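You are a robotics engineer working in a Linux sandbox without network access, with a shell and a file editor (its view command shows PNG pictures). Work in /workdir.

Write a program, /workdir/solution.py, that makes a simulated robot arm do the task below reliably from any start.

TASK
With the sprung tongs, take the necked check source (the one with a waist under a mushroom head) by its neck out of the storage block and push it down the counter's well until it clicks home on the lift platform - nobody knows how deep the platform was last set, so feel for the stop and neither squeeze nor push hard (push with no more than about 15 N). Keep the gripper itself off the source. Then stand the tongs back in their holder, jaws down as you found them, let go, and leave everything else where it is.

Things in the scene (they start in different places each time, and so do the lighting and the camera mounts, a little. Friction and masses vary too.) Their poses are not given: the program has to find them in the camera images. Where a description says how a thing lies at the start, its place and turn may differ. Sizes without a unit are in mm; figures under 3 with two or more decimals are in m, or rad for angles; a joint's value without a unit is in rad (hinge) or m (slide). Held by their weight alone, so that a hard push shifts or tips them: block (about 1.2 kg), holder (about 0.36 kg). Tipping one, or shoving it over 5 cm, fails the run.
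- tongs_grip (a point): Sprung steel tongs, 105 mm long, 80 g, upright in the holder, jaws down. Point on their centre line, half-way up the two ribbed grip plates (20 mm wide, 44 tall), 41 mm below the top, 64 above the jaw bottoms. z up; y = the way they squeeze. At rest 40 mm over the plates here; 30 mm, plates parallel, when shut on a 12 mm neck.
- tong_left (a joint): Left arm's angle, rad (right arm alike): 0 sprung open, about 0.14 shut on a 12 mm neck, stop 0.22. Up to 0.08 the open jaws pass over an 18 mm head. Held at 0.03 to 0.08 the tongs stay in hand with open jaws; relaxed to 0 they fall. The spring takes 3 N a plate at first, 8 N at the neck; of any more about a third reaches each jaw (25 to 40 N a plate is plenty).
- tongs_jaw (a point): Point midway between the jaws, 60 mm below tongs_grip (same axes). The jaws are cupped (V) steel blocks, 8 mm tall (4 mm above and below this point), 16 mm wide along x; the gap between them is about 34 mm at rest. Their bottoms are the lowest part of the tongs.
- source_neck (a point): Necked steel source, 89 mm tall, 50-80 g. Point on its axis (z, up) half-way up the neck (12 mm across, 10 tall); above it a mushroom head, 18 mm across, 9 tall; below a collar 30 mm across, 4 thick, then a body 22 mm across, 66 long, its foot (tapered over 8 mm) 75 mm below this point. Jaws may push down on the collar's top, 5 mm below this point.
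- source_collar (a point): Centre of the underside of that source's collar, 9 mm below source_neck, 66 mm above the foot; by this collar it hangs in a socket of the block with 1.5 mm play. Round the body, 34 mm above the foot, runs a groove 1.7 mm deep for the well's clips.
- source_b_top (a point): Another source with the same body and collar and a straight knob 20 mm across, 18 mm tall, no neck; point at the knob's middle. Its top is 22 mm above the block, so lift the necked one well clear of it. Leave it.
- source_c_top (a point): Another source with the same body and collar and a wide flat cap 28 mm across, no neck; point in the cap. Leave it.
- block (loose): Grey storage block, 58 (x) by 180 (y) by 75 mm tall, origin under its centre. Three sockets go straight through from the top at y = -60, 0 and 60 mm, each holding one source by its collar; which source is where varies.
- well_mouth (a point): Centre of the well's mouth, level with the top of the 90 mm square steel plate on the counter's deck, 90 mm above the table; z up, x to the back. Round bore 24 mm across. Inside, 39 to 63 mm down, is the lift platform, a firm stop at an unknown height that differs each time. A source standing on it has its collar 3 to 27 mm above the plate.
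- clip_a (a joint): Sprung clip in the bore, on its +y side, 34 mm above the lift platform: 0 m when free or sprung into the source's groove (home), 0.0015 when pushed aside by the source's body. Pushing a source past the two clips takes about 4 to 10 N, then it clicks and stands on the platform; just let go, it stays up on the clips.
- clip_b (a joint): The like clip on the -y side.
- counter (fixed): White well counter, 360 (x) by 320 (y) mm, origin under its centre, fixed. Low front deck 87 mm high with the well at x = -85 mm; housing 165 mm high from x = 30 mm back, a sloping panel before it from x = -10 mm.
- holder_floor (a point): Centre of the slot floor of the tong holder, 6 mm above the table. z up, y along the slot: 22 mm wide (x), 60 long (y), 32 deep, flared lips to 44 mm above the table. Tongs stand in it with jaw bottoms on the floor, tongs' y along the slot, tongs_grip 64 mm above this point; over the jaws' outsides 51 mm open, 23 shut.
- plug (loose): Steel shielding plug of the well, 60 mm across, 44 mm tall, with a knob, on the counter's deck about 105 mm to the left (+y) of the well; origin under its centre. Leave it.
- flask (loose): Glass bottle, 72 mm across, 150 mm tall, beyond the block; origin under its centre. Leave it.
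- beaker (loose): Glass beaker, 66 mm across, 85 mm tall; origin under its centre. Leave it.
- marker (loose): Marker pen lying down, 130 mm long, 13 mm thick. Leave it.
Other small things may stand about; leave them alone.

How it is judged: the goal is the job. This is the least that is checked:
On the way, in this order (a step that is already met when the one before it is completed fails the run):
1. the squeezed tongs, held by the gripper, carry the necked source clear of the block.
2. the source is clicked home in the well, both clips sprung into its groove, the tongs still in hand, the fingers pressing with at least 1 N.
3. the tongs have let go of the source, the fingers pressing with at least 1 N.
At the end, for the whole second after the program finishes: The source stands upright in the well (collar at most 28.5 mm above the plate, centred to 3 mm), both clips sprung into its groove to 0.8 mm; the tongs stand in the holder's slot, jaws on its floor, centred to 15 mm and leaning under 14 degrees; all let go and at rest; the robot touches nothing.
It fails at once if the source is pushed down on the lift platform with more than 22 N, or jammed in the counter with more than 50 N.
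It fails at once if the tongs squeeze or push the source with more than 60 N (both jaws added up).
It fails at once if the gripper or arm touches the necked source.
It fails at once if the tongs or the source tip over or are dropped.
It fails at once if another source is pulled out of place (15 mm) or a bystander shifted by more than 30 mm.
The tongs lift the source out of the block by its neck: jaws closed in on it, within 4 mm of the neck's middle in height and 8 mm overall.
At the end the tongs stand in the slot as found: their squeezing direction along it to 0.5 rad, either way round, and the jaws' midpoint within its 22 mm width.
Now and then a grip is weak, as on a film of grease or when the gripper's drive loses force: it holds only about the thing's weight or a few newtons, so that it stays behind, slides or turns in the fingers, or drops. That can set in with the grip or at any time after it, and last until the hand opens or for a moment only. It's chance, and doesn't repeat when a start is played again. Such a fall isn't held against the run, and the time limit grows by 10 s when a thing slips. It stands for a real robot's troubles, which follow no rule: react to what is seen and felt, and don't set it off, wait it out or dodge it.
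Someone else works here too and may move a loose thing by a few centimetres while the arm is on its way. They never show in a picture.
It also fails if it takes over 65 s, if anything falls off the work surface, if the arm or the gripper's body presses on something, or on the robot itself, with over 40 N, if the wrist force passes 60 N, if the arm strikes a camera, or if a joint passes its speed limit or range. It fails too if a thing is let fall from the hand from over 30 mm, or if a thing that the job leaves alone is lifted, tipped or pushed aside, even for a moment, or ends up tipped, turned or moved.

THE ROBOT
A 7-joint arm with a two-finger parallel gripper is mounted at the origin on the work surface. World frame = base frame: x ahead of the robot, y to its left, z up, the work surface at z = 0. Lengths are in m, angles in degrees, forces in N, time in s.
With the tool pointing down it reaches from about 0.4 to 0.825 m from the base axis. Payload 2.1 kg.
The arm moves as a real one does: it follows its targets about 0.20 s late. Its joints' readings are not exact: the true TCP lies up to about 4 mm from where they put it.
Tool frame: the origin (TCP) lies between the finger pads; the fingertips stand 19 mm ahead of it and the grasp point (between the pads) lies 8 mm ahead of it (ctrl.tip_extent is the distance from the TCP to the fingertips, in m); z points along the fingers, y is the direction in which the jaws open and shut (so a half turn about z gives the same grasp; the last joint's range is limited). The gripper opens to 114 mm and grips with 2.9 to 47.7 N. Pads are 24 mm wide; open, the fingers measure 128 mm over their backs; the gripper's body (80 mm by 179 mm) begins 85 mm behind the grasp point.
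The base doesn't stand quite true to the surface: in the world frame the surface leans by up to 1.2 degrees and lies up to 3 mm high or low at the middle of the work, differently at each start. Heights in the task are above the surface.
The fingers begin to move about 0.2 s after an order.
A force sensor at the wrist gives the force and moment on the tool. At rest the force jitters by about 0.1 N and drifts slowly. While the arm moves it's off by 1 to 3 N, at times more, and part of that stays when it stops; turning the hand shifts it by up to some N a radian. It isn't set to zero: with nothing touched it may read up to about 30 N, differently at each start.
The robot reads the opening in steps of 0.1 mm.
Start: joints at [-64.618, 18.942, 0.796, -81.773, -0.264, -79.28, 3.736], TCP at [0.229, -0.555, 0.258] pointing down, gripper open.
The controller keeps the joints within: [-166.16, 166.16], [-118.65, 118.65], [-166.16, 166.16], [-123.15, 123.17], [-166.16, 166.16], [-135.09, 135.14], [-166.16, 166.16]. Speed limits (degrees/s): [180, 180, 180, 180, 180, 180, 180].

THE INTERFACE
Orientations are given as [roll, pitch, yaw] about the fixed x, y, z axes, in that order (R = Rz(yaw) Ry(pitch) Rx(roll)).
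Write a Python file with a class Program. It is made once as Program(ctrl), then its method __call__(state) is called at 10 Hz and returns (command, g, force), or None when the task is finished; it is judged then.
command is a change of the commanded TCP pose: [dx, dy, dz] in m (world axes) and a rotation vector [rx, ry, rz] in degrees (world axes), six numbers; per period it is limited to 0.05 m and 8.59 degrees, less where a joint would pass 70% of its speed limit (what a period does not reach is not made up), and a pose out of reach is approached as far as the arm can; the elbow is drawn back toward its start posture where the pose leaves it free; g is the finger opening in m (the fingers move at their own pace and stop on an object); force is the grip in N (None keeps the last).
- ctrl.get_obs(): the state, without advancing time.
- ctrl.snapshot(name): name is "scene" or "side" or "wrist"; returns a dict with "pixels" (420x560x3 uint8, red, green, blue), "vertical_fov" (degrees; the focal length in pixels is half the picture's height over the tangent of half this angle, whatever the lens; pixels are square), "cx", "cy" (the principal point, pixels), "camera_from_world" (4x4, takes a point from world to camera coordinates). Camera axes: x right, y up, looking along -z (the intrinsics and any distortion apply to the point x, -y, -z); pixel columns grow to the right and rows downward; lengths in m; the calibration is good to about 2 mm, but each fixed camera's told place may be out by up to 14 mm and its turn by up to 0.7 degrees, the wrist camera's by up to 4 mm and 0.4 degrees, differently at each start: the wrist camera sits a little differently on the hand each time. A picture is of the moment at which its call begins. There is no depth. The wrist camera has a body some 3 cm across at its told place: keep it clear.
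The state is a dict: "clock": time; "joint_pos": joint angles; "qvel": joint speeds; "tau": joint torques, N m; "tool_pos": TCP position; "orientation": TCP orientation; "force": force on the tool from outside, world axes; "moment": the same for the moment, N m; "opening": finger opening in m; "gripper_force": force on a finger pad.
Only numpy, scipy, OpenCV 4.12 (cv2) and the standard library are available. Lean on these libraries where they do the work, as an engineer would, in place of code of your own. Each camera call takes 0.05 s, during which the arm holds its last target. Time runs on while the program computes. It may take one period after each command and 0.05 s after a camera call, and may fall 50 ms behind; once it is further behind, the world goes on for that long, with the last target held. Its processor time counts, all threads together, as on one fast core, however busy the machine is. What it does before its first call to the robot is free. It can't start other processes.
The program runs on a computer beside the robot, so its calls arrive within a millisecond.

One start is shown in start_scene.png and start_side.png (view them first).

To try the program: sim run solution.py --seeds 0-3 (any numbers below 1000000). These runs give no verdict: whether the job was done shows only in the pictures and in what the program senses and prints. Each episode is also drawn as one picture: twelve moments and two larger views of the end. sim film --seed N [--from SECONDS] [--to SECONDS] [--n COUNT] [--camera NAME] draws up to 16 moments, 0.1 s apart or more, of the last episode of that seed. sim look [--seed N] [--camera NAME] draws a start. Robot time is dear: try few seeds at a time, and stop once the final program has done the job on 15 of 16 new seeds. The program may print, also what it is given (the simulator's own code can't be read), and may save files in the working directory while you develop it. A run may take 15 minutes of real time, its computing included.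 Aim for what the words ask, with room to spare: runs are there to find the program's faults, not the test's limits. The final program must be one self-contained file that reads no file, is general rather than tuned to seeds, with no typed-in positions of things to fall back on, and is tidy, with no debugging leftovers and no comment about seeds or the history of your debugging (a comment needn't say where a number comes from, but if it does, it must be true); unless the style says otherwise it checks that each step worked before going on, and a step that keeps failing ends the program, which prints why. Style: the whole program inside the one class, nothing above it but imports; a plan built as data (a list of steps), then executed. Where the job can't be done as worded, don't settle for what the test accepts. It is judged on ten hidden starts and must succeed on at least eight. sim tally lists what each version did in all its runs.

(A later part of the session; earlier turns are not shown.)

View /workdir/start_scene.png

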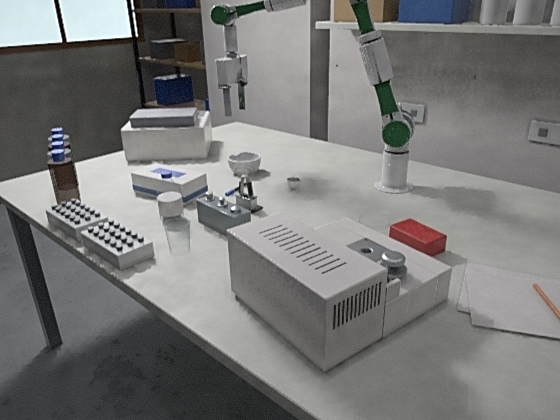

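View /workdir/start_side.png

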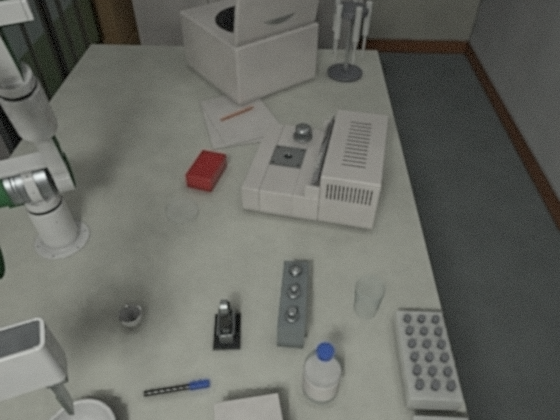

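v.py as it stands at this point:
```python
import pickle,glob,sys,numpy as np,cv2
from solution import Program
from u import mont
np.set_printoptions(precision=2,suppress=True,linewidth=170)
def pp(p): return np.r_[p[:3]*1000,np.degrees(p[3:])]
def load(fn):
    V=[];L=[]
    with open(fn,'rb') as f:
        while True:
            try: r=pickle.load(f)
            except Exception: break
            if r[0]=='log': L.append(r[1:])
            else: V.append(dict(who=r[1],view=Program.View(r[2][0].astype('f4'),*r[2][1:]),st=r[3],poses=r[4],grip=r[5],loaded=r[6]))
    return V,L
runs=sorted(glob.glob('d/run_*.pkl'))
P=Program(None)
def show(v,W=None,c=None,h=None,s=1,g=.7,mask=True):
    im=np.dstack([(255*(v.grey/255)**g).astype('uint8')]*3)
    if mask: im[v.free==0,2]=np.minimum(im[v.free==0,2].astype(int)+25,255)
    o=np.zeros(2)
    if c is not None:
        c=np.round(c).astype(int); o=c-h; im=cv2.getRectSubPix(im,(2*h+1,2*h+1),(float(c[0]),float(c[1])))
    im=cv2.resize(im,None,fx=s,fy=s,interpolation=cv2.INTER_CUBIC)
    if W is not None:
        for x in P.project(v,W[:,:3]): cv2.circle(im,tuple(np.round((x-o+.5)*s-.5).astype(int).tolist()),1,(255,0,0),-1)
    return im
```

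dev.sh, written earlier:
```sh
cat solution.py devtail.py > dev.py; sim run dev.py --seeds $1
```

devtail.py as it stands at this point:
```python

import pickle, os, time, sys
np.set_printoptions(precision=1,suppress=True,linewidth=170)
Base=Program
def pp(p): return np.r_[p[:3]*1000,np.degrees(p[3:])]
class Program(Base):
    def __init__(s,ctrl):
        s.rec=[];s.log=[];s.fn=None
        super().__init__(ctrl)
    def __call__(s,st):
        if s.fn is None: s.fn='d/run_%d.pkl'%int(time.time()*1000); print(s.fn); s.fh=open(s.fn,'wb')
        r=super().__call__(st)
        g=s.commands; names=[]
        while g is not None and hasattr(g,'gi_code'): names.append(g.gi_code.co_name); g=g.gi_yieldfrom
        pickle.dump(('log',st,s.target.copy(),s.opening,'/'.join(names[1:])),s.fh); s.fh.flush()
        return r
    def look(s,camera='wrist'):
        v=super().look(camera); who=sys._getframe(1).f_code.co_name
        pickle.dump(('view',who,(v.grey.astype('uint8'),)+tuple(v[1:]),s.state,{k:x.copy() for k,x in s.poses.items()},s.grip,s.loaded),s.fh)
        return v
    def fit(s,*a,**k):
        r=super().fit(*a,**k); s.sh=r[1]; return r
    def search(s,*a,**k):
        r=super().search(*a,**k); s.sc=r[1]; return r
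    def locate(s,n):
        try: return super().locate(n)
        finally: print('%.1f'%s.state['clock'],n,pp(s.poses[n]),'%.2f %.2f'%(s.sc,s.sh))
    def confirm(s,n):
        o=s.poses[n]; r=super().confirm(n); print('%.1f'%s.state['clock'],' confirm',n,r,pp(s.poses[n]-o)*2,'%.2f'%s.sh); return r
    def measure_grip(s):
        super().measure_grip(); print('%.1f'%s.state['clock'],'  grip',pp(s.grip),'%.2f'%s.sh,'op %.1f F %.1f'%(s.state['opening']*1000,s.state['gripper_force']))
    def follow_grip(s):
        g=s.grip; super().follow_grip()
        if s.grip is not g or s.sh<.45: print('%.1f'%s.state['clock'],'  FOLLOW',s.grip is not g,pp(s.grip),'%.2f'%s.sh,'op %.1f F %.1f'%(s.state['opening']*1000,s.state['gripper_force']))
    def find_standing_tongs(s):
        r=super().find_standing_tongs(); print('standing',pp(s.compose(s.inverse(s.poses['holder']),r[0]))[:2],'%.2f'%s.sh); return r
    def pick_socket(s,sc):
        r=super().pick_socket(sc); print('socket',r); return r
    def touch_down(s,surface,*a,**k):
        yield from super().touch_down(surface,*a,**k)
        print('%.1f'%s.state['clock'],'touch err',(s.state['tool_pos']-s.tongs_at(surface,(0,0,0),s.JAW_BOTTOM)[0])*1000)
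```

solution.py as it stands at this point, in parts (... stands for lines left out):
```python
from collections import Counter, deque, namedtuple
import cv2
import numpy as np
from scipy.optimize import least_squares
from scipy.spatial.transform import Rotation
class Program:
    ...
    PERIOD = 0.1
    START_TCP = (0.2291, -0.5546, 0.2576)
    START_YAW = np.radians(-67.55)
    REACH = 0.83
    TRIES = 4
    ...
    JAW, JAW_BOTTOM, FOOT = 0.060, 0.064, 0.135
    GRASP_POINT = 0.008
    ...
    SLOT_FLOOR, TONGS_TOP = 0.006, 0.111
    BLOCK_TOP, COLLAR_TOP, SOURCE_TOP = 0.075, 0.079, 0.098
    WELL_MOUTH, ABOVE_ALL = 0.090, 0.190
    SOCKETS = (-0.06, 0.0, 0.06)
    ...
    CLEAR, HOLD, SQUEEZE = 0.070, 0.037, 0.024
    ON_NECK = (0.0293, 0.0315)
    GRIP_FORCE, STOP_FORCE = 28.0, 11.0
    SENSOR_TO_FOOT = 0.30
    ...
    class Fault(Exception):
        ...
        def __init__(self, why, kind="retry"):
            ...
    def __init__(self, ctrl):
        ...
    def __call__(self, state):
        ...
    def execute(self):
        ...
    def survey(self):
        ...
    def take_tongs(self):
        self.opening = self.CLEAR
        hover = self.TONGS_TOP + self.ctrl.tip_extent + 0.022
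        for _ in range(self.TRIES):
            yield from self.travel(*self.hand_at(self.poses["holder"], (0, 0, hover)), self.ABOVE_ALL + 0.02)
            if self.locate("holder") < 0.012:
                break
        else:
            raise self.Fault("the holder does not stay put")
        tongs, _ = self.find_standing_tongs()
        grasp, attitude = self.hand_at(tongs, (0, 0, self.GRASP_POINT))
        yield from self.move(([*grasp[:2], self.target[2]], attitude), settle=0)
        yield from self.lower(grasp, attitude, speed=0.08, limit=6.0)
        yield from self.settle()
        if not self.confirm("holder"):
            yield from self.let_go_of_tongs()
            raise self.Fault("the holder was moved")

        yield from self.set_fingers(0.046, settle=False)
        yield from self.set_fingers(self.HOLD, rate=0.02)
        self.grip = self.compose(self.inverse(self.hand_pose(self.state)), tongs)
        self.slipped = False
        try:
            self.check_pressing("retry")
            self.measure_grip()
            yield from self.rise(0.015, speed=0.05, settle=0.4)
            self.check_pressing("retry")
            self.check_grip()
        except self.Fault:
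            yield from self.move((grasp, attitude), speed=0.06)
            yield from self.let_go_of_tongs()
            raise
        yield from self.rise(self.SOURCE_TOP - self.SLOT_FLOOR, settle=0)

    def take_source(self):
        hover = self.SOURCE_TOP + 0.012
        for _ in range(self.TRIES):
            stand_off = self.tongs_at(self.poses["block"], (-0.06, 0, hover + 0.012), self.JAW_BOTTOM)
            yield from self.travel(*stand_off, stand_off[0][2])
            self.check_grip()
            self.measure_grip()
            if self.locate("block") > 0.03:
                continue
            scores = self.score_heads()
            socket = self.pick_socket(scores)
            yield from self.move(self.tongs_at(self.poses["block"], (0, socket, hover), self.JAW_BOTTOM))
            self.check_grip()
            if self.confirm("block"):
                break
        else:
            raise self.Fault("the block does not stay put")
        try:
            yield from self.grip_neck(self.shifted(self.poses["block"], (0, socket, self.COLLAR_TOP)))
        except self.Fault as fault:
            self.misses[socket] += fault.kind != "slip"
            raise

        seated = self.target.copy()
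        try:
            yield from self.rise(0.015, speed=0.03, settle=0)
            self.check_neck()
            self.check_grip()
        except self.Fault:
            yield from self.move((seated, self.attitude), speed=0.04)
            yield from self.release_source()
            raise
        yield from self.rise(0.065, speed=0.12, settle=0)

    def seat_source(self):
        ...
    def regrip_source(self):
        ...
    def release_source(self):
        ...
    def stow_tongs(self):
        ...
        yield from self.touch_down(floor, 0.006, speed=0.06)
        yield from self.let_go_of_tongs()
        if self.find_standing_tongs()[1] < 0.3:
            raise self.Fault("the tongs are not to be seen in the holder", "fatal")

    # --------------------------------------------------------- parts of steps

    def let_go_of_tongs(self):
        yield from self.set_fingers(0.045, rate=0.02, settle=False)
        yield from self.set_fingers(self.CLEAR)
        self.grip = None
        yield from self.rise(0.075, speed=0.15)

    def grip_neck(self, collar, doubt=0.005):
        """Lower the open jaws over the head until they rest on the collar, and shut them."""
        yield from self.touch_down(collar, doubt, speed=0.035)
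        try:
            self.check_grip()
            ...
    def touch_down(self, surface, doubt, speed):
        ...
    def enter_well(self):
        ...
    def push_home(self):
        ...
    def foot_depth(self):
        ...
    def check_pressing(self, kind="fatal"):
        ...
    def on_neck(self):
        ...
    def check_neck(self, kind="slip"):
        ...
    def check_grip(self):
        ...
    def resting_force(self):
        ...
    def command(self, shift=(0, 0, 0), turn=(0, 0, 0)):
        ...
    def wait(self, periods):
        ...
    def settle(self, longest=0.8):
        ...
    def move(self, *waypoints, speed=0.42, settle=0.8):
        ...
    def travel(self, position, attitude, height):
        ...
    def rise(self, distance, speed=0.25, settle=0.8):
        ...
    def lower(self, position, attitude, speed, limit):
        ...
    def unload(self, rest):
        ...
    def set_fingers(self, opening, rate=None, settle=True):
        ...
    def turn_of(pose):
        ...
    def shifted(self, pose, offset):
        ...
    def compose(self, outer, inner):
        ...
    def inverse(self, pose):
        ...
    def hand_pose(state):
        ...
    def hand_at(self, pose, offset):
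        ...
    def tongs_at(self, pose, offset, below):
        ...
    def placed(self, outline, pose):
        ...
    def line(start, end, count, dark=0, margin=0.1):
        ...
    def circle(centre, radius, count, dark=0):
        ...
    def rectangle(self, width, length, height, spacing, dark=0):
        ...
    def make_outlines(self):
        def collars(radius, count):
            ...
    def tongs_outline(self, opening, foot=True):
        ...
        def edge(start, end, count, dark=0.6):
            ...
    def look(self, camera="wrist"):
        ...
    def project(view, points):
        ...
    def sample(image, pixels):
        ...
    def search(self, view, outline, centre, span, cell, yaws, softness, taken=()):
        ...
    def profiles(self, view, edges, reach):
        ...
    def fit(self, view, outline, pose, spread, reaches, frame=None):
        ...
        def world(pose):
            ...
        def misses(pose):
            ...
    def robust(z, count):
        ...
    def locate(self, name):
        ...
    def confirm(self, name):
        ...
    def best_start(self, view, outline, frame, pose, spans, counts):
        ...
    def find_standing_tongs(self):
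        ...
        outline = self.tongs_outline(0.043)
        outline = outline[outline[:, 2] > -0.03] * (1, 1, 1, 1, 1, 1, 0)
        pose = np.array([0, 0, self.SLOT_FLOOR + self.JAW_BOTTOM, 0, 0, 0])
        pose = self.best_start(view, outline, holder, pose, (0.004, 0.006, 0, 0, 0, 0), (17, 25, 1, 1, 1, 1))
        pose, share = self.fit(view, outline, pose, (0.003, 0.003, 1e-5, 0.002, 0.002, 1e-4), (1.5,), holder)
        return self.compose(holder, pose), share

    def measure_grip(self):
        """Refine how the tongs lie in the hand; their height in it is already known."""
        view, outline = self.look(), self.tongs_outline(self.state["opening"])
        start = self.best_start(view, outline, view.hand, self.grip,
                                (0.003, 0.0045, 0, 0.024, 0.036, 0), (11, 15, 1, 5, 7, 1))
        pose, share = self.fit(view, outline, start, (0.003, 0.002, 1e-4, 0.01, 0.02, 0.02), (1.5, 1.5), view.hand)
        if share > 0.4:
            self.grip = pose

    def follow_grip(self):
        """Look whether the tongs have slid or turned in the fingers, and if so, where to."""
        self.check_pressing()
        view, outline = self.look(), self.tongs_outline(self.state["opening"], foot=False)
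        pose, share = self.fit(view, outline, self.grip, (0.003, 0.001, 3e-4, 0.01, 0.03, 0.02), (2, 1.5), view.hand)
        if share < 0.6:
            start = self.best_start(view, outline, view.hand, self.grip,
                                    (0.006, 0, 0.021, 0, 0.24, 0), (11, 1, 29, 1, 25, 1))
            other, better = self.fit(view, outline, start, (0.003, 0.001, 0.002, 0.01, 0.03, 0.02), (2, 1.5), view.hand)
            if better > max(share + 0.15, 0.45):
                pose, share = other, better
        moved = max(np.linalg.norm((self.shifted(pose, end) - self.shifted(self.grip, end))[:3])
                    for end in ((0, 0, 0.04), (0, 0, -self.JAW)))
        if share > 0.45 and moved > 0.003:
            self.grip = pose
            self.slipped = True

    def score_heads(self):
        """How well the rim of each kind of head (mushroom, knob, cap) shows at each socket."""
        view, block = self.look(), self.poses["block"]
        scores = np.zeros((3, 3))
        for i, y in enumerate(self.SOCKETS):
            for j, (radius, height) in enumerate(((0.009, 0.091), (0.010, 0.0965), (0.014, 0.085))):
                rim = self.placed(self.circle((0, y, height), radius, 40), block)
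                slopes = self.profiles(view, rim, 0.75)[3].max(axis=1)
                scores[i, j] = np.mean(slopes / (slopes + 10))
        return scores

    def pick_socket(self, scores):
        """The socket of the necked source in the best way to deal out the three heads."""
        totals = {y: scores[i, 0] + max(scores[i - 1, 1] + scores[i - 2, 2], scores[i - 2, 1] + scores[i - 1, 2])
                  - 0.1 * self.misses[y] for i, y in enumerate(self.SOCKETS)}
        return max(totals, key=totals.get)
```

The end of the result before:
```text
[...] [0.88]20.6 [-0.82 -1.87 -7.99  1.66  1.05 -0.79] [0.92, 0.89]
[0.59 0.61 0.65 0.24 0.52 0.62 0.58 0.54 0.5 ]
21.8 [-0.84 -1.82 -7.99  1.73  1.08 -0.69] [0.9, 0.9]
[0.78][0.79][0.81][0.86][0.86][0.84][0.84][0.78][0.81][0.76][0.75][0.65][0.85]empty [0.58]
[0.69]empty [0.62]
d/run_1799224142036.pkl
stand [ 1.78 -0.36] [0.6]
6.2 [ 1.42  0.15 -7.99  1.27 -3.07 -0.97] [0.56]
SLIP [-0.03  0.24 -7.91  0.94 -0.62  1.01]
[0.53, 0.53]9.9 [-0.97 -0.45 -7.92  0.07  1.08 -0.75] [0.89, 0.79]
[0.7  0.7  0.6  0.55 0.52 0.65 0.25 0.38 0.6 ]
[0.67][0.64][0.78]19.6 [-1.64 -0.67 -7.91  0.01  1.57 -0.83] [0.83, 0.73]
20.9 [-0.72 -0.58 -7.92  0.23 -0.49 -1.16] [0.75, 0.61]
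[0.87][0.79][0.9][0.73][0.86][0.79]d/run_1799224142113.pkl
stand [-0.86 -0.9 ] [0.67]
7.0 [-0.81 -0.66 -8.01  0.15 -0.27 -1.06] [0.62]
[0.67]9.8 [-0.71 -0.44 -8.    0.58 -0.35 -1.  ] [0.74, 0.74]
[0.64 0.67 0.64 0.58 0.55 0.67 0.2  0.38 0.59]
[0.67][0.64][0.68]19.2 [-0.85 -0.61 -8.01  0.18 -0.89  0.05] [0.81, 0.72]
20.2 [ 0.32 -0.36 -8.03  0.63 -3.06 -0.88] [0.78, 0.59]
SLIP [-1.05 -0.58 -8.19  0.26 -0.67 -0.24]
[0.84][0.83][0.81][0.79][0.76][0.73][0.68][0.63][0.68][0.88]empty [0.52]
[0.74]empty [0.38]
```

```bash
cd /workdir; cat > t11.py <<'E'
from v import *
def patch(v,b,y,z,n=61,h=.018):
    a=np.linspace(h,-h,n); G=np.stack([a[:,None]+0*a,y+a[None]+0*a[:,None],np.full((n,n),z)],-1)
    W=P.turn_of(b).apply(G.reshape(-1,3)).reshape(n,n,3)+b[:3]; return cv2.remap(v.grey,P.project(v,W).astype('f4'),None,cv2.INTER_CUBIC)
ims=[]
for f in runs:
  V,L=load(f); i=[i for i,x in enumerate(V) if x['who'] in('pick_socket','score_heads')]
  if not i: continue
  x=V[i[0]]; b=x['poses']['block']
  for v in (x['view'],V[i[0]+1]['view']):
   for y in P.SOCKETS:
    p=patch(v,b,y,.095,n=240); p=np.clip((p-20)*1.5,0,255).astype('uint8'); ims.append(p)
mont(ims,6)
E
python3 t11.py
```

View /workdir/m.png

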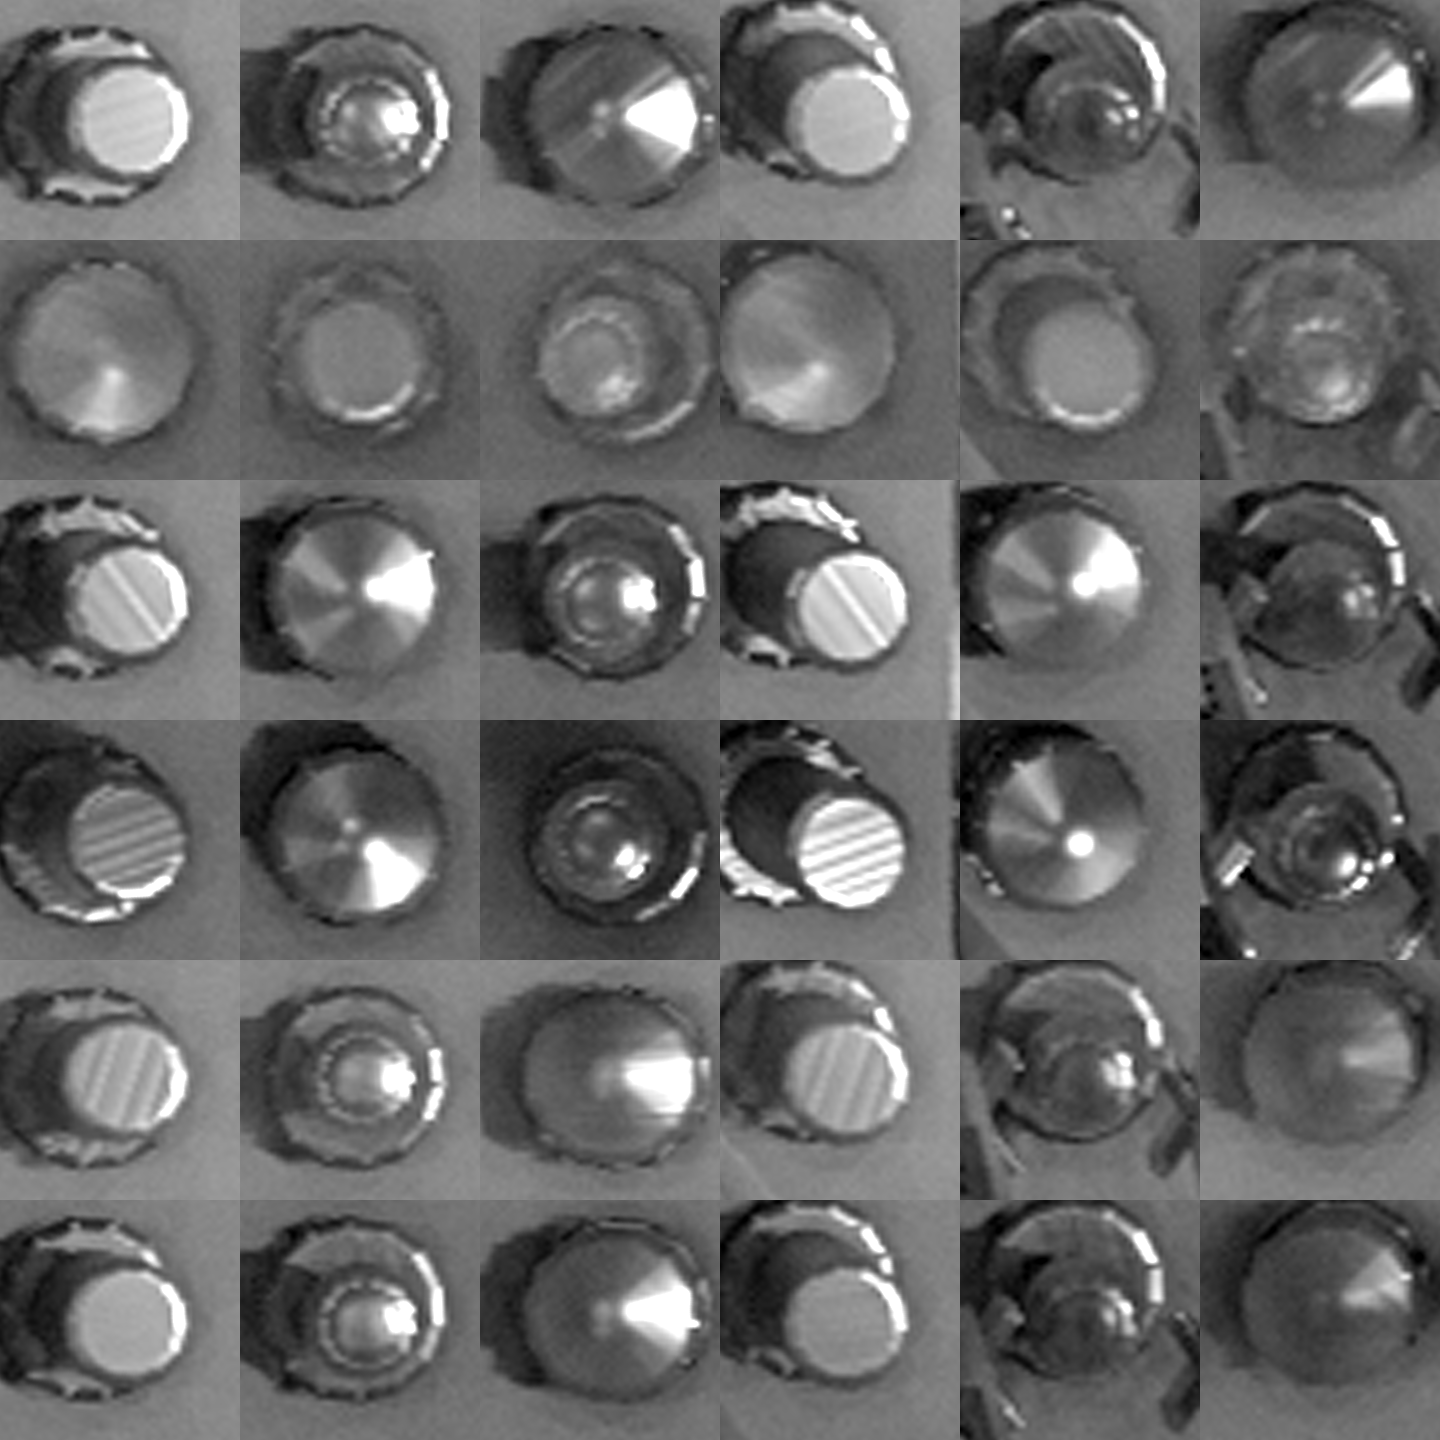

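```bash
cd /workdir; python3 - <<'E'
s=open('solution.py').read()
def rep(a,b):
    global s
    assert s.count(a)==1,(a,s.count(a)); s=s.replace(a,b)
s=s[:s.index('    def score_heads')]+'''    def head_textures(self):
        """Per socket, how unlike the knob's and how unlike the cap's top it looks.

        The knob's flat top shows only parallel brush marks and the cap's only rays,
        whereas the mushroom head shows rings and a spot of light.
        """
        view, block = self.look(), self.poses["block"]
        x, y = np.mgrid[-0.012:0.0121:0.0005, -0.012:0.0121:0.0005]
        radius = np.hypot(x, y) + 1e-9

        def slopes(socket, height):
            points = np.c_[x.ravel(), y.ravel() + socket, np.full(x.size, height)]
            pixels = self.project(view, self.turn_of(block).apply(points) + block[:3]).reshape(*x.shape, 2)
            return np.array(np.gradient(cv2.GaussianBlur(self.sample(np.log(view.grey + 20), pixels), (0, 0), 1)))

        textures = []
        for socket in self.SOCKETS:
            top = slopes(socket, 0.097)[:, radius < 0.006]
            gx, gy = slopes(socket, 0.089)
            rings = abs(gx * x + gy * y) / radius
            textures.append((np.sqrt(np.linalg.eigvalsh(top @ top.T / top.shape[1])[0]),
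                             np.percentile(rings[(radius > 0.005) & (radius < 0.0105)], 65)))
        return np.log(np.array(textures) + 1e-3)

    def pick_socket(self, textures):
        """The socket that is left when the knob and the cap are given the ones that suit them best."""
        costs = {socket: min(textures[i - 1, 0] + textures[i - 2, 1], textures[i - 2, 0] + textures[i - 1, 1])
                 + 0.6 * self.misses[socket] for i, socket in enumerate(self.SOCKETS)}
        return min(costs, key=costs.get)
'''
rep('''            scores = self.score_heads()
            socket = self.pick_socket(scores)
''','''            socket = self.pick_socket(self.head_textures())
''')
rep('''            self.measure_grip()
            yield from self.rise(0.015''','''            self.measure_grip(tilt=False)
            yield from self.rise(0.015''')
rep("def measure_grip(self):","def measure_grip(self, tilt=True):")
rep('''        start = self.best_start(view, outline, view.hand, self.grip,
                                (0.003, 0.0045, 0, 0.024, 0.036, 0), (11, 15, 1, 5, 7, 1))
        pose, share = self.fit(view, outline, start, (0.003, 0.002, 1e-4, 0.01, 0.02, 0.02), (1.5, 1.5), view.hand)
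''','''        if tilt:
            grid = (0.003, 0.003, 0, 0.03, 0.048, 0), (11, 11, 1, 7, 9, 1)
            spread = (0.003, 0.002, 1e-4, 0.01, 0.02, 0.02)
        else:
            grid = (0.003, 0.009, 0, 0, 0, 0), (13, 37, 1, 1, 1, 1)
            spread = (0.003, 0.002, 1e-4, 0.002, 0.001, 0.002)
        start = self.best_start(view, outline, view.hand, self.grip, *grid)
        pose, share = self.fit(view, outline, start, spread, (1.5, 1.5), view.hand)
''')
rep('''        moved = max(np.linalg.norm((self.shifted(pose, end) - self.shifted(self.grip, end))[:3])
                    for end in ((0, 0, 0.04), (0, 0, -self.JAW)))
        if share > 0.45 and moved > 0.003:''','''        top, jaws = (np.linalg.norm((self.shifted(pose, end) - self.shifted(self.grip, end))[:3])
                     for end in ((0, 0, 0.04), (0, 0, -self.JAW)))
        if share > 0.45 and (top > 0.003 or jaws > 0.005):''')
rep('''        yield from self.let_go_of_tongs()
        if self.find_standing_tongs()[1] < 0.3:
            raise self.Fault("the tongs are not to be seen in the holder", "fatal")
''','''        yield from self.open_hand()
        seen = self.find_standing_tongs()[1] > 0.4
        yield from self.rise(0.075, speed=0.15)
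        if not seen:
            raise self.Fault("the tongs do not stand upright in the holder", "fatal")
''')
rep('''    def let_go_of_tongs(self):
        yield from self.set_fingers(0.045, rate=0.02, settle=False)
        yield from self.set_fingers(self.CLEAR)
        self.grip = None
        yield from self.rise(0.075, speed=0.15)
''','''    def open_hand(self):
        yield from self.set_fingers(0.045, rate=0.02, settle=False)
        yield from self.set_fingers(self.CLEAR)
        self.grip = None
''')
rep('''            yield from self.let_go_of_tongs()
            raise self.Fault("the holder was''','''            yield from self.rise(0.075, speed=0.15)
            raise self.Fault("the holder was''')
rep('''            yield from self.let_go_of_tongs()
''','''            yield from self.open_hand()
            yield from self.rise(0.075, speed=0.15)
''')
open('solution.py','w').write(s)
t=open('devtail.py').read()
t=t.replace("def measure_grip(s):","def measure_grip(s,**k):").replace("super().measure_grip()","super().measure_grip(**k)").replace("print('socket',r)","print('socket',r,(sc*10).ravel())")
open('devtail.py','w').write(t)
E
cat > t12.py <<'E'
from v import *
for f in runs:
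  V,L=load(f)
  for x in [x for x in V if x['who'] in('pick_socket','head_textures')][:1]:
    P.look=lambda:x['view'];P.poses=x['poses']; t=P.head_textures(); c=np.array([min(t[i-1,0]+t[i-2,1],t[i-2,0]+t[i-1,1]) for i in range(3)]); print(f,t.T.ravel(),c-c.min())
E
python3 t12.py; bash dev.sh 6-11
```

```text
d/run_1799223973694.pkl [-5.02 -3.06 -3.16 -2.63 -3.06 -4.48] [1.96 0.   1.42]
d/run_1799223974085.pkl [-3.9  -5.35 -3.94 -5.18 -3.35 -3.27] [1.91 1.41 0.  ]
d/run_1799224141282.pkl [-5.2  -2.95 -3.08 -2.79 -4.61 -2.9 ] [2.12 1.71 0.  ]
d/run_1799224141876.pkl [-5.26 -2.88 -2.9  -3.07 -4.29 -2.86] [2.36 1.43 0.  ]
d/run_1799224142036.pkl [-5.56 -3.11 -3.42 -2.71 -3.24 -4.52] [2.44 0.   1.28]
d/run_1799224142113.pkl [-5.38 -3.13 -3.25 -2.64 -3.   -4.66] [2.25 0.   1.65]
seed 6: ran (46.84 s, 0.14 s of it while the program computed)
  peaks (forces smoothed over 0.04 s; joint_speed as a share of its limit): {'wrist_N': 10.31, 'joint_speed': 0.26}
  printed:
    d/run_1799224478905.pkl
    3.3 holder [ 466.7 -163.3    5.2   -0.    -0.    -3.1] 0.74 1.00
    4.2 holder [ 467.  -163.2    5.3   -0.    -0.    -3.2] 0.80 1.00
    standing [ 2.8 -1.1] 0.62
    6.0  confirm holder True [ 0.2 -0.6  0.   0.  -0.   0.1] 1.00
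    8.0   grip [-0.6 -1.9 -7.9  0.1 -0.   0. ] 0.53 op 37.0 F 4.3
    11.0   grip [-1.5 -2.2 -7.9  0.1  1.7 -0.4] 0.69 op 37.0 F 4.3
    11.0 block [ 583.5 -197.6    3.     0.2    0.1  -20. ] 0.75 0.71
    socket 0.0 [-38.  -47.2 -33.4 -30.9 -55.7 -27.1]
    12.2  confirm block True [-0.6  0.7  0.1  0.   0.  -0.6] 0.54
    15.7 touch err [-0.3  0.2  0.1]
    21.6   grip [-1.5 -1.6 -7.9  0.4  1.6  0.4] 0.65 op 30.1 F 28.0
    21.6 well [553.2 305.8   6.4   0.1   0.1  -3.1] 0.86 1.00
    22.7  confirm well True [ 0.2  0.5 -0.  -0.   0.  -0.1] 0.83
    The source stands on the platform, 65 mm down.
    38.9   grip [-1.2 -1.8 -7.9  0.5  1.3  0.1] 0.83 op 37.0 F 4.3
    38.9 holder [ 467.  -162.9    4.8    0.    -0.    -3.2] 0.81 1.00
    40.0  confirm holder True [ 0.  -0.4  0.1 -0.   0.  -0.2] 1.00
    43.3 touch err [-1.   0.3  0.4]
    standing [ 1.9 -0.6] 0.62
    Done: the source is home and the tongs stand in their holder.
seed 7: ran (41.72 s, 0.12 s of it while the program computed)
  peaks (forces smoothed over 0.04 s; joint_speed as a share of its limit): {'wrist_N': 11.11, 'joint_speed': 0.3}
  printed:
    d/run_1799224478859.pkl
    2.6 holder [ 465.3 -212.6   -3.    -0.    -0.     0.5] 0.81 1.00
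    standing [ 0.4 -2. ] 0.87
    4.4  confirm holder True [ 0.2 -0.3  0.1 -0.  -0.  -0. ] 0.98
    6.4   grip [-0.4 -0.3 -7.9  0.1  0.1 -0. ] 0.46 op 37.0 F 4.2
    9.3   grip [-0.3  0.3 -7.9  1.2  0.  -0.3] 0.90 op 37.0 F 4.2
    9.3 block [ 623.1 -222.5   -3.    -0.1   -0.   -10.2] 0.77 0.72
    socket -0.06 [-31.8 -30.1 -52.7 -27.  -31.5 -45. ]
    10.5  confirm block True [0.4 0.3 0.4 0.  0.1 0.4] 0.67
    14.1 touch err [-0.7  0.2 -0.5]
    20.0   grip [-0.6  0.6 -7.9  0.3 -0.2  0.4] 0.88 op 30.1 F 28.0
    20.0 well [554.1 193.4   4.5   0.1   0.   -6.5] 0.90 1.00
    21.0  confirm well True [0.  0.7 0.  0.  0.  0.1] 0.97
    The source stands on the platform, 48 mm down.
    34.0   grip [-0.3  0.3 -7.9  1.3 -0.  -0.3] 0.94 op 37.0 F 4.2
    34.0 holder [ 465.6 -212.4   -3.3   -0.    -0.     0.5] 0.82 1.00
    35.1  confirm holder True [-0.2 -0.2  0.1 -0.  -0.   0. ] 1.00
    38.3 touch err [-0.1  0.1  0. ]
    standing [ 0.3 -2. ] 0.77
    Done: the source is home and the tongs stand in their holder.
seed 8: ran (44.58 s, 0.13 s of it while the program computed)
  peaks (forces smoothed over 0.04 s; joint_speed as a share of its limit): {'wrist_N': 11.49, 'joint_speed': 0.22}
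  printed:
    d/run_1799224479659.pkl
    2.7 holder [ 377.  -263.5    1.8   -0.    -0.    -2.8] 0.82 1.00
    3.5 holder [ 376.6 -263.6    2.    -0.    -0.    -2.8] 0.82 0.98
    standing [ 1.6 -0.5] 0.56
    5.2  confirm holder True [-0.2 -0.1  0.  -0.  -0.   0. ] 0.98
    7.2   grip [-0.3  1.  -7.9 -0.   0.1 -0. ] 0.54 op 37.0 F 4.2
    9.7   grip [-0.7  0.8 -7.9 -0.2  0.9 -0.4] 0.88 op 37.0 F 4.2
    9.7 block [ 487.2 -299.     0.5   -0.1    0.   -13.4] 0.74 0.62
    socket 0.0 [-31.3 -46.4 -32.2 -31.7 -55.6 -29. ]
    10.8  confirm block True [ 0.1  0.6  0.3 -0.   0.   0.1] 0.64
    14.2 touch err [-0.   0.3  0.1]
    19.7   grip [-1.1  0.8 -7.9 -0.2  1.2 -0.7] 0.89 op 30.1 F 28.0
    19.7 well [549.  145.2  -0.3   0.    0.    5.9] 0.90 0.90
    21.0  confirm well True [-0.3  0.6  0.   0.   0.   0. ] 0.89
    The source stands on the platform, 62 mm down.
    36.6   grip [-0.7  0.8 -7.9 -0.1  0.7 -0.4] 0.92 op 37.0 F 4.2
    36.6 holder [ 377.1 -263.5    1.9   -0.    -0.    -2.6] 0.83 1.00
    37.6  confirm holder True [-0.4 -0.  -0.  -0.  -0.  -0.3] 1.00
    41.0 touch err [-0.1  0.1 -0.1]
    standing [0.8 0.4] 0.77
    Done: the source is home and the tongs stand in their holder.
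seed 9: ran (44.15 s, 0.3 s of it while the program computed)
  peaks (forces smoothed over 0.04 s; joint_speed as a share of its limit): {'wrist_N': 11.44, 'joint_speed': 0.26}
  printed:
    d/run_1799224479421.pkl
    3.0 holder [ 442.1 -187.1    2.4   -0.     0.   -19.4] 0.72 0.98
    standing [1.2 1.8] 0.42
    4.8  confirm holder True [-0.3  0.1  0.1 -0.  -0.  -0.1] 0.90
    6.8   grip [-0.6 -1.9 -7.9 -0.   0.1  0. ] 0.44 op 37.0 F 4.2
    10.0   grip [-0.8 -2.1 -7.9 -0.5  0.7 -0.1] 0.92 op 37.0 F 4.2
    10.0 block [ 658.  -242.6    0.5   -0.1    0.1  -20.3] 0.72 0.58
    socket 0.0 [-55.  -26.5 -34.  -31.8 -33.6 -48.4]
    11.4  confirm block True [ 0.3  0.1 -0.  -0.   0.1  0.1] 0.64
    15.0 touch err [-0.1  0.1 -1. ]
    20.7   grip [-1.5 -2.4 -7.9 -0.2  0.9 -0.3] 0.84 op 30.1 F 28.0
    20.7 well [480.1  80.5   0.7   0.    0.    6. ] 0.88 1.00
    21.9  confirm well True [ 0.3  0.6 -0.  -0.   0.   0. ] 0.83
    The source stands on the platform, 59 mm down.
    36.1   grip [-0.9 -2.1 -7.8 -0.5  0.7 -0.1] 0.90 op 37.0 F 4.2
    36.1 holder [ 442.3 -186.7    2.8   -0.     0.   -19.6] 0.72 0.98
    37.2  confirm holder True [-0.4 -0.1  0.  -0.   0.   0.3] 1.00
    40.6 touch err [-0.3  0.1 -0.6]
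    standing [1.5 0.9] 0.69
    Done: the source is home and the tongs stand in their holder.
seed 10: ran (43.67 s, 0.17 s of it while the program computed)
  peaks (forces smoothed over 0.04 s; joint_speed as a share of its limit): {'wrist_N': 10.64, 'joint_speed': 0.32}
  printed:
    d/run_1799224584571.pkl
    2.7 holder [ 400.9 -149.    -0.9   -0.     0.     8. ] 0.77 1.00
    3.5 holder [ 401.  -148.9   -0.8   -0.     0.     7.8] 0.79 1.00
    standing [ 2.1 -1.7] 0.62
    5.3  confirm holder True [-0.1 -0.8  0.1 -0.  -0.   0.2] 0.98
    7.3   grip [-0.9  1.4 -7.9  0.1  0.1  0. ] 0.47 op 37.0 F 4.1
    10.2   grip [-1.2  1.9 -7.9  1.2  1.  -0.4] 0.85 op 37.0 F 4.1
    10.2 block [ 575.8 -215.    -3.4    0.1    0.1    2.6] 0.77 0.78
    socket -0.06 [-30.  -27.8 -30.7 -45.5 -55.7 -25.9]
    11.7  confirm block True [0.7 0.6 0.5 0.1 0.1 0.2] 0.80
    14.9 touch err [ 0.1 -0.  -1.2]
    20.7   grip [-1.7  2.1 -7.9  0.5  1.2  0. ] 0.88 op 30.1 F 28.0
    20.7 well [595.4 177.5  -0.1   0.1   0.   -8.4] 0.91 0.99
    21.9  confirm well True [0.1 0.7 0.  0.  0.  0.1] 0.97
    The source stands on the platform, 54 mm down.
    35.9   grip [-1.3  2.1 -7.9  1.3  0.7 -0.4] 0.89 op 37.0 F 4.1
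    35.9 holder [ 401.5 -148.4   -1.4   -0.     0.     8.3] 0.79 1.00
    36.9  confirm holder True [-0.4 -0.6  0.1 -0.   0.  -0.4] 1.00
    40.1 touch err [-0.2  0.   0.3]
    standing [ 0.3 -1.9] 0.85
    Done: the source is home and the tongs stand in their holder.
seed 11: ran (41.23 s, 0.13 s of it while the program computed)
  peaks (forces smoothed over 0.04 s; joint_speed as a share of its limit): {'wrist_N': 11.76, 'joint_speed': 0.38}
  printed:
    d/run_1799224599968.pkl
    2.3 holder [ 310.9 -291.9   -3.7   -0.    -0.   -17.5] 0.77 1.00
    3.0 holder [ 310.4 -291.7   -4.2   -0.    -0.   -17.5] 0.79 0.98
    standing [0.3 0.3] 0.71
    4.7  confirm holder True [ 0.2 -0.1  0.1 -0.  -0.  -0.1] 0.98
    6.6   grip [-0.5 -1.8 -7.9 -0.2  0.1 -0.1] 0.54 op 37.0 F 4.1
    9.6   grip [-0.4 -1.7 -7.9 -0.  -0.2 -0.4] 0.81 op 37.0 F 4.1
    9.6 block [ 481.5 -180.6   -5.    -0.5   -0.1    6.1] 0.76 0.58
    socket 0.06 [-30.7 -46.2 -53.9 -26.  -32.9 -31.1]
    10.9  confirm block True [-1.9 -0.6  0.2 -0.  -0.   0.5] 0.71
    13.9 touch err [-1.4  0.3  0.6]
    19.6   grip [-0.8 -1.7 -7.9 -0.3 -0.1 -0.3] 0.84 op 30.1 F 28.0
    19.6 well [447.4 274.4  -7.1  -0.    0.  -11.3] 0.90 0.97
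    20.6  confirm well True [ 0.4  1.   0.  -0.  -0.  -0.1] 0.72
    The source stands on the platform, 45 mm down.
    33.5   grip [-0.3 -1.7 -7.9 -0.  -0.1 -0.1] 0.85 op 37.0 F 4.1
    33.5 holder [ 311.  -291.8   -4.9   -0.     0.   -17.7] 0.79 1.00
    34.6  confirm holder True [-0.6  0.2  0.1 -0.  -0.   0. ] 1.00
    37.8 touch err [-0.8  0.4  0.2]
    standing [ 0.  -0.1] 0.75
    Done: the source is home and the tongs stand in their holder.
seed 6 drawn, picture: /workdir/pics/film_15_6.png
seed 7 drawn, picture: /workdir/pics/film_15_7.png
seed 8 drawn, picture: /workdir/pics/film_15_8.png
seed 9 drawn, picture: /workdir/pics/film_15_9.png
seed 10 drawn, picture: /workdir/pics/film_15_10.png
seed 11 drawn, picture: /workdir/pics/film_15_11.png
6 run
```

View /workdir/pics/film_15_6.png

```bash
cd /workdir; cat > pl.py <<'E'
from v import *
rows=[]
for f in runs[int(sys.argv[1]):int(sys.argv[2])]:
    V,L=load(f); t=np.array([l[0]['clock'] for l in L]); F=np.array([l[0]['force'] for l in L]); M=np.array([l[0]['moment'] for l in L])
    e=np.array([l[0]['tool_pos']-l[1] for l in L])*1000; z=np.array([l[0]['tool_pos'][2] for l in L]); gf=np.array([l[0]['gripper_force'] for l in L])
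    k=np.searchsorted(t,5); F=F-F[k]; M=M-M[k]; im=np.full((260,1900,3),255,'uint8'); X=t*1900/max(48,t[-1])
    for y in range(-5,16,5): cv2.line(im,(0,190-12*y),(1900,190-12*y),(220,220,220))
    for y,c in((F[:,2],(255,0,0)),(-M[:,1]/.25,(0,150,0)),(M[:,0]/.25,(0,0,255)),(z*40,(130,130,130)),(gf/2,(230,160,0))): cv2.polylines(im,[np.c_[X,190-12*y].astype('i4')],False,c,1,cv2.LINE_AA)
    last=''
    for x,l in zip(X,L):
        n=l[3].split('/')[0]
        if n!=last: cv2.putText(im,n,(int(x),12),0,.4,(0,0,0)); last=n
    rows.append(im); print(f,abs(np.array([l[0]['joint_pos'] for l in L])).max(0))
mont(rows,1)
E
python3 pl.py 6 12
```

View /workdir/m.png

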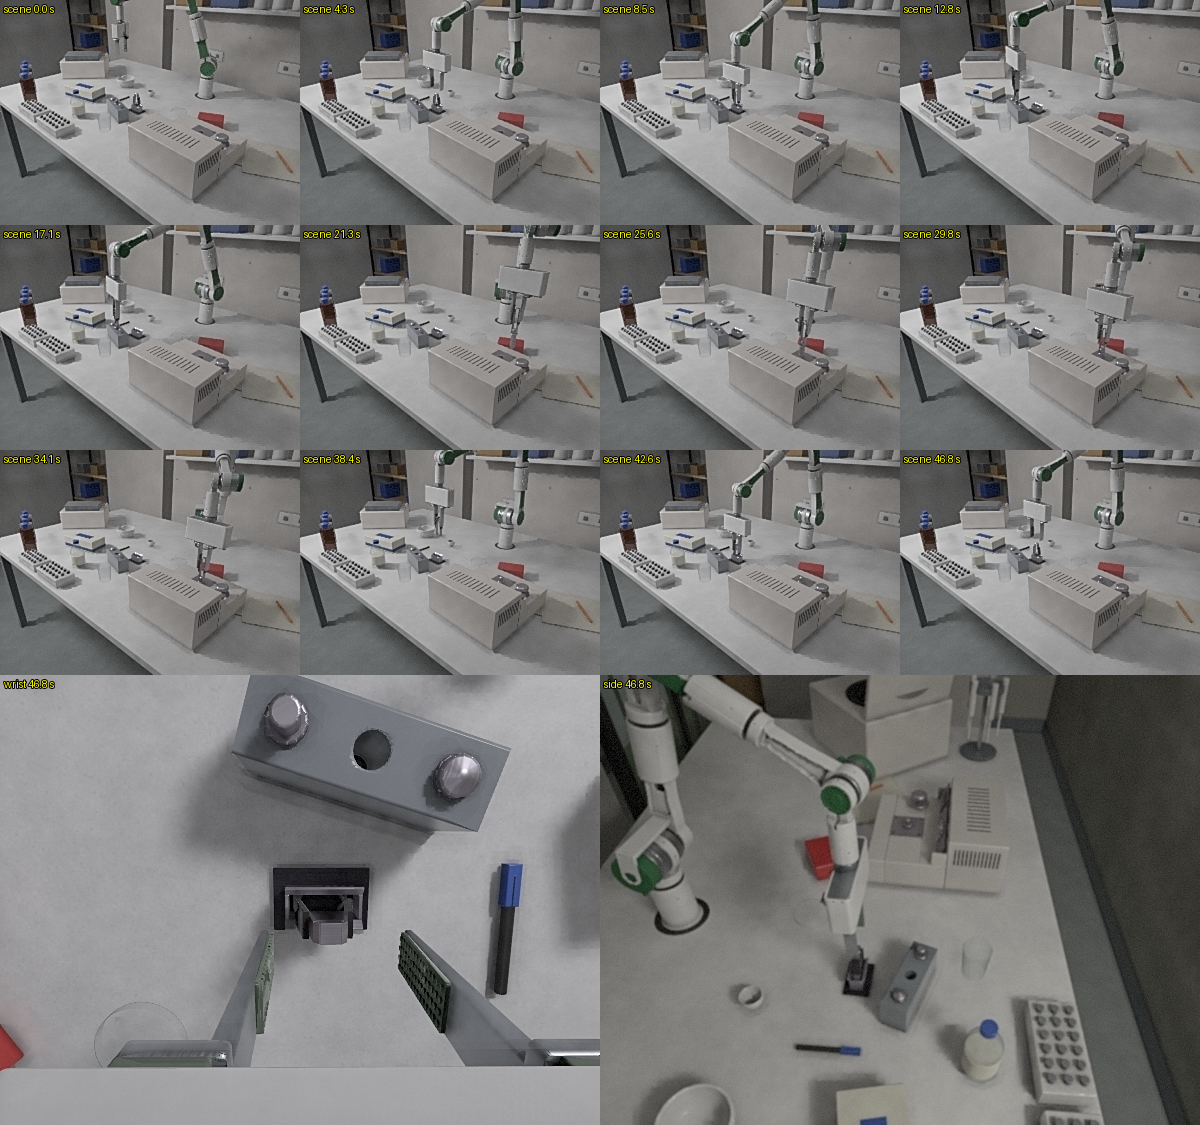

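```text
d/run_1799224478859.pkl [ 64.54  31.13  15.59 109.11   2.94  91.28  34.87]
d/run_1799224478905.pkl [ 64.72  24.7   16.83 110.22   5.41  86.61  40.5 ]
d/run_1799224479421.pkl [ 64.73  33.64  17.07 112.9    3.07  91.43  10.28]
d/run_1799224479659.pkl [ 64.72  19.48  21.3  115.33   4.24  85.63  31.54]
d/run_1799224584571.pkl [ 64.72  27.32  15.63 119.61   3.78  88.35  39.97]
d/run_1799224599968.pkl [ 64.58  18.94  35.84 120.05   7.92  85.99  54.13]
```

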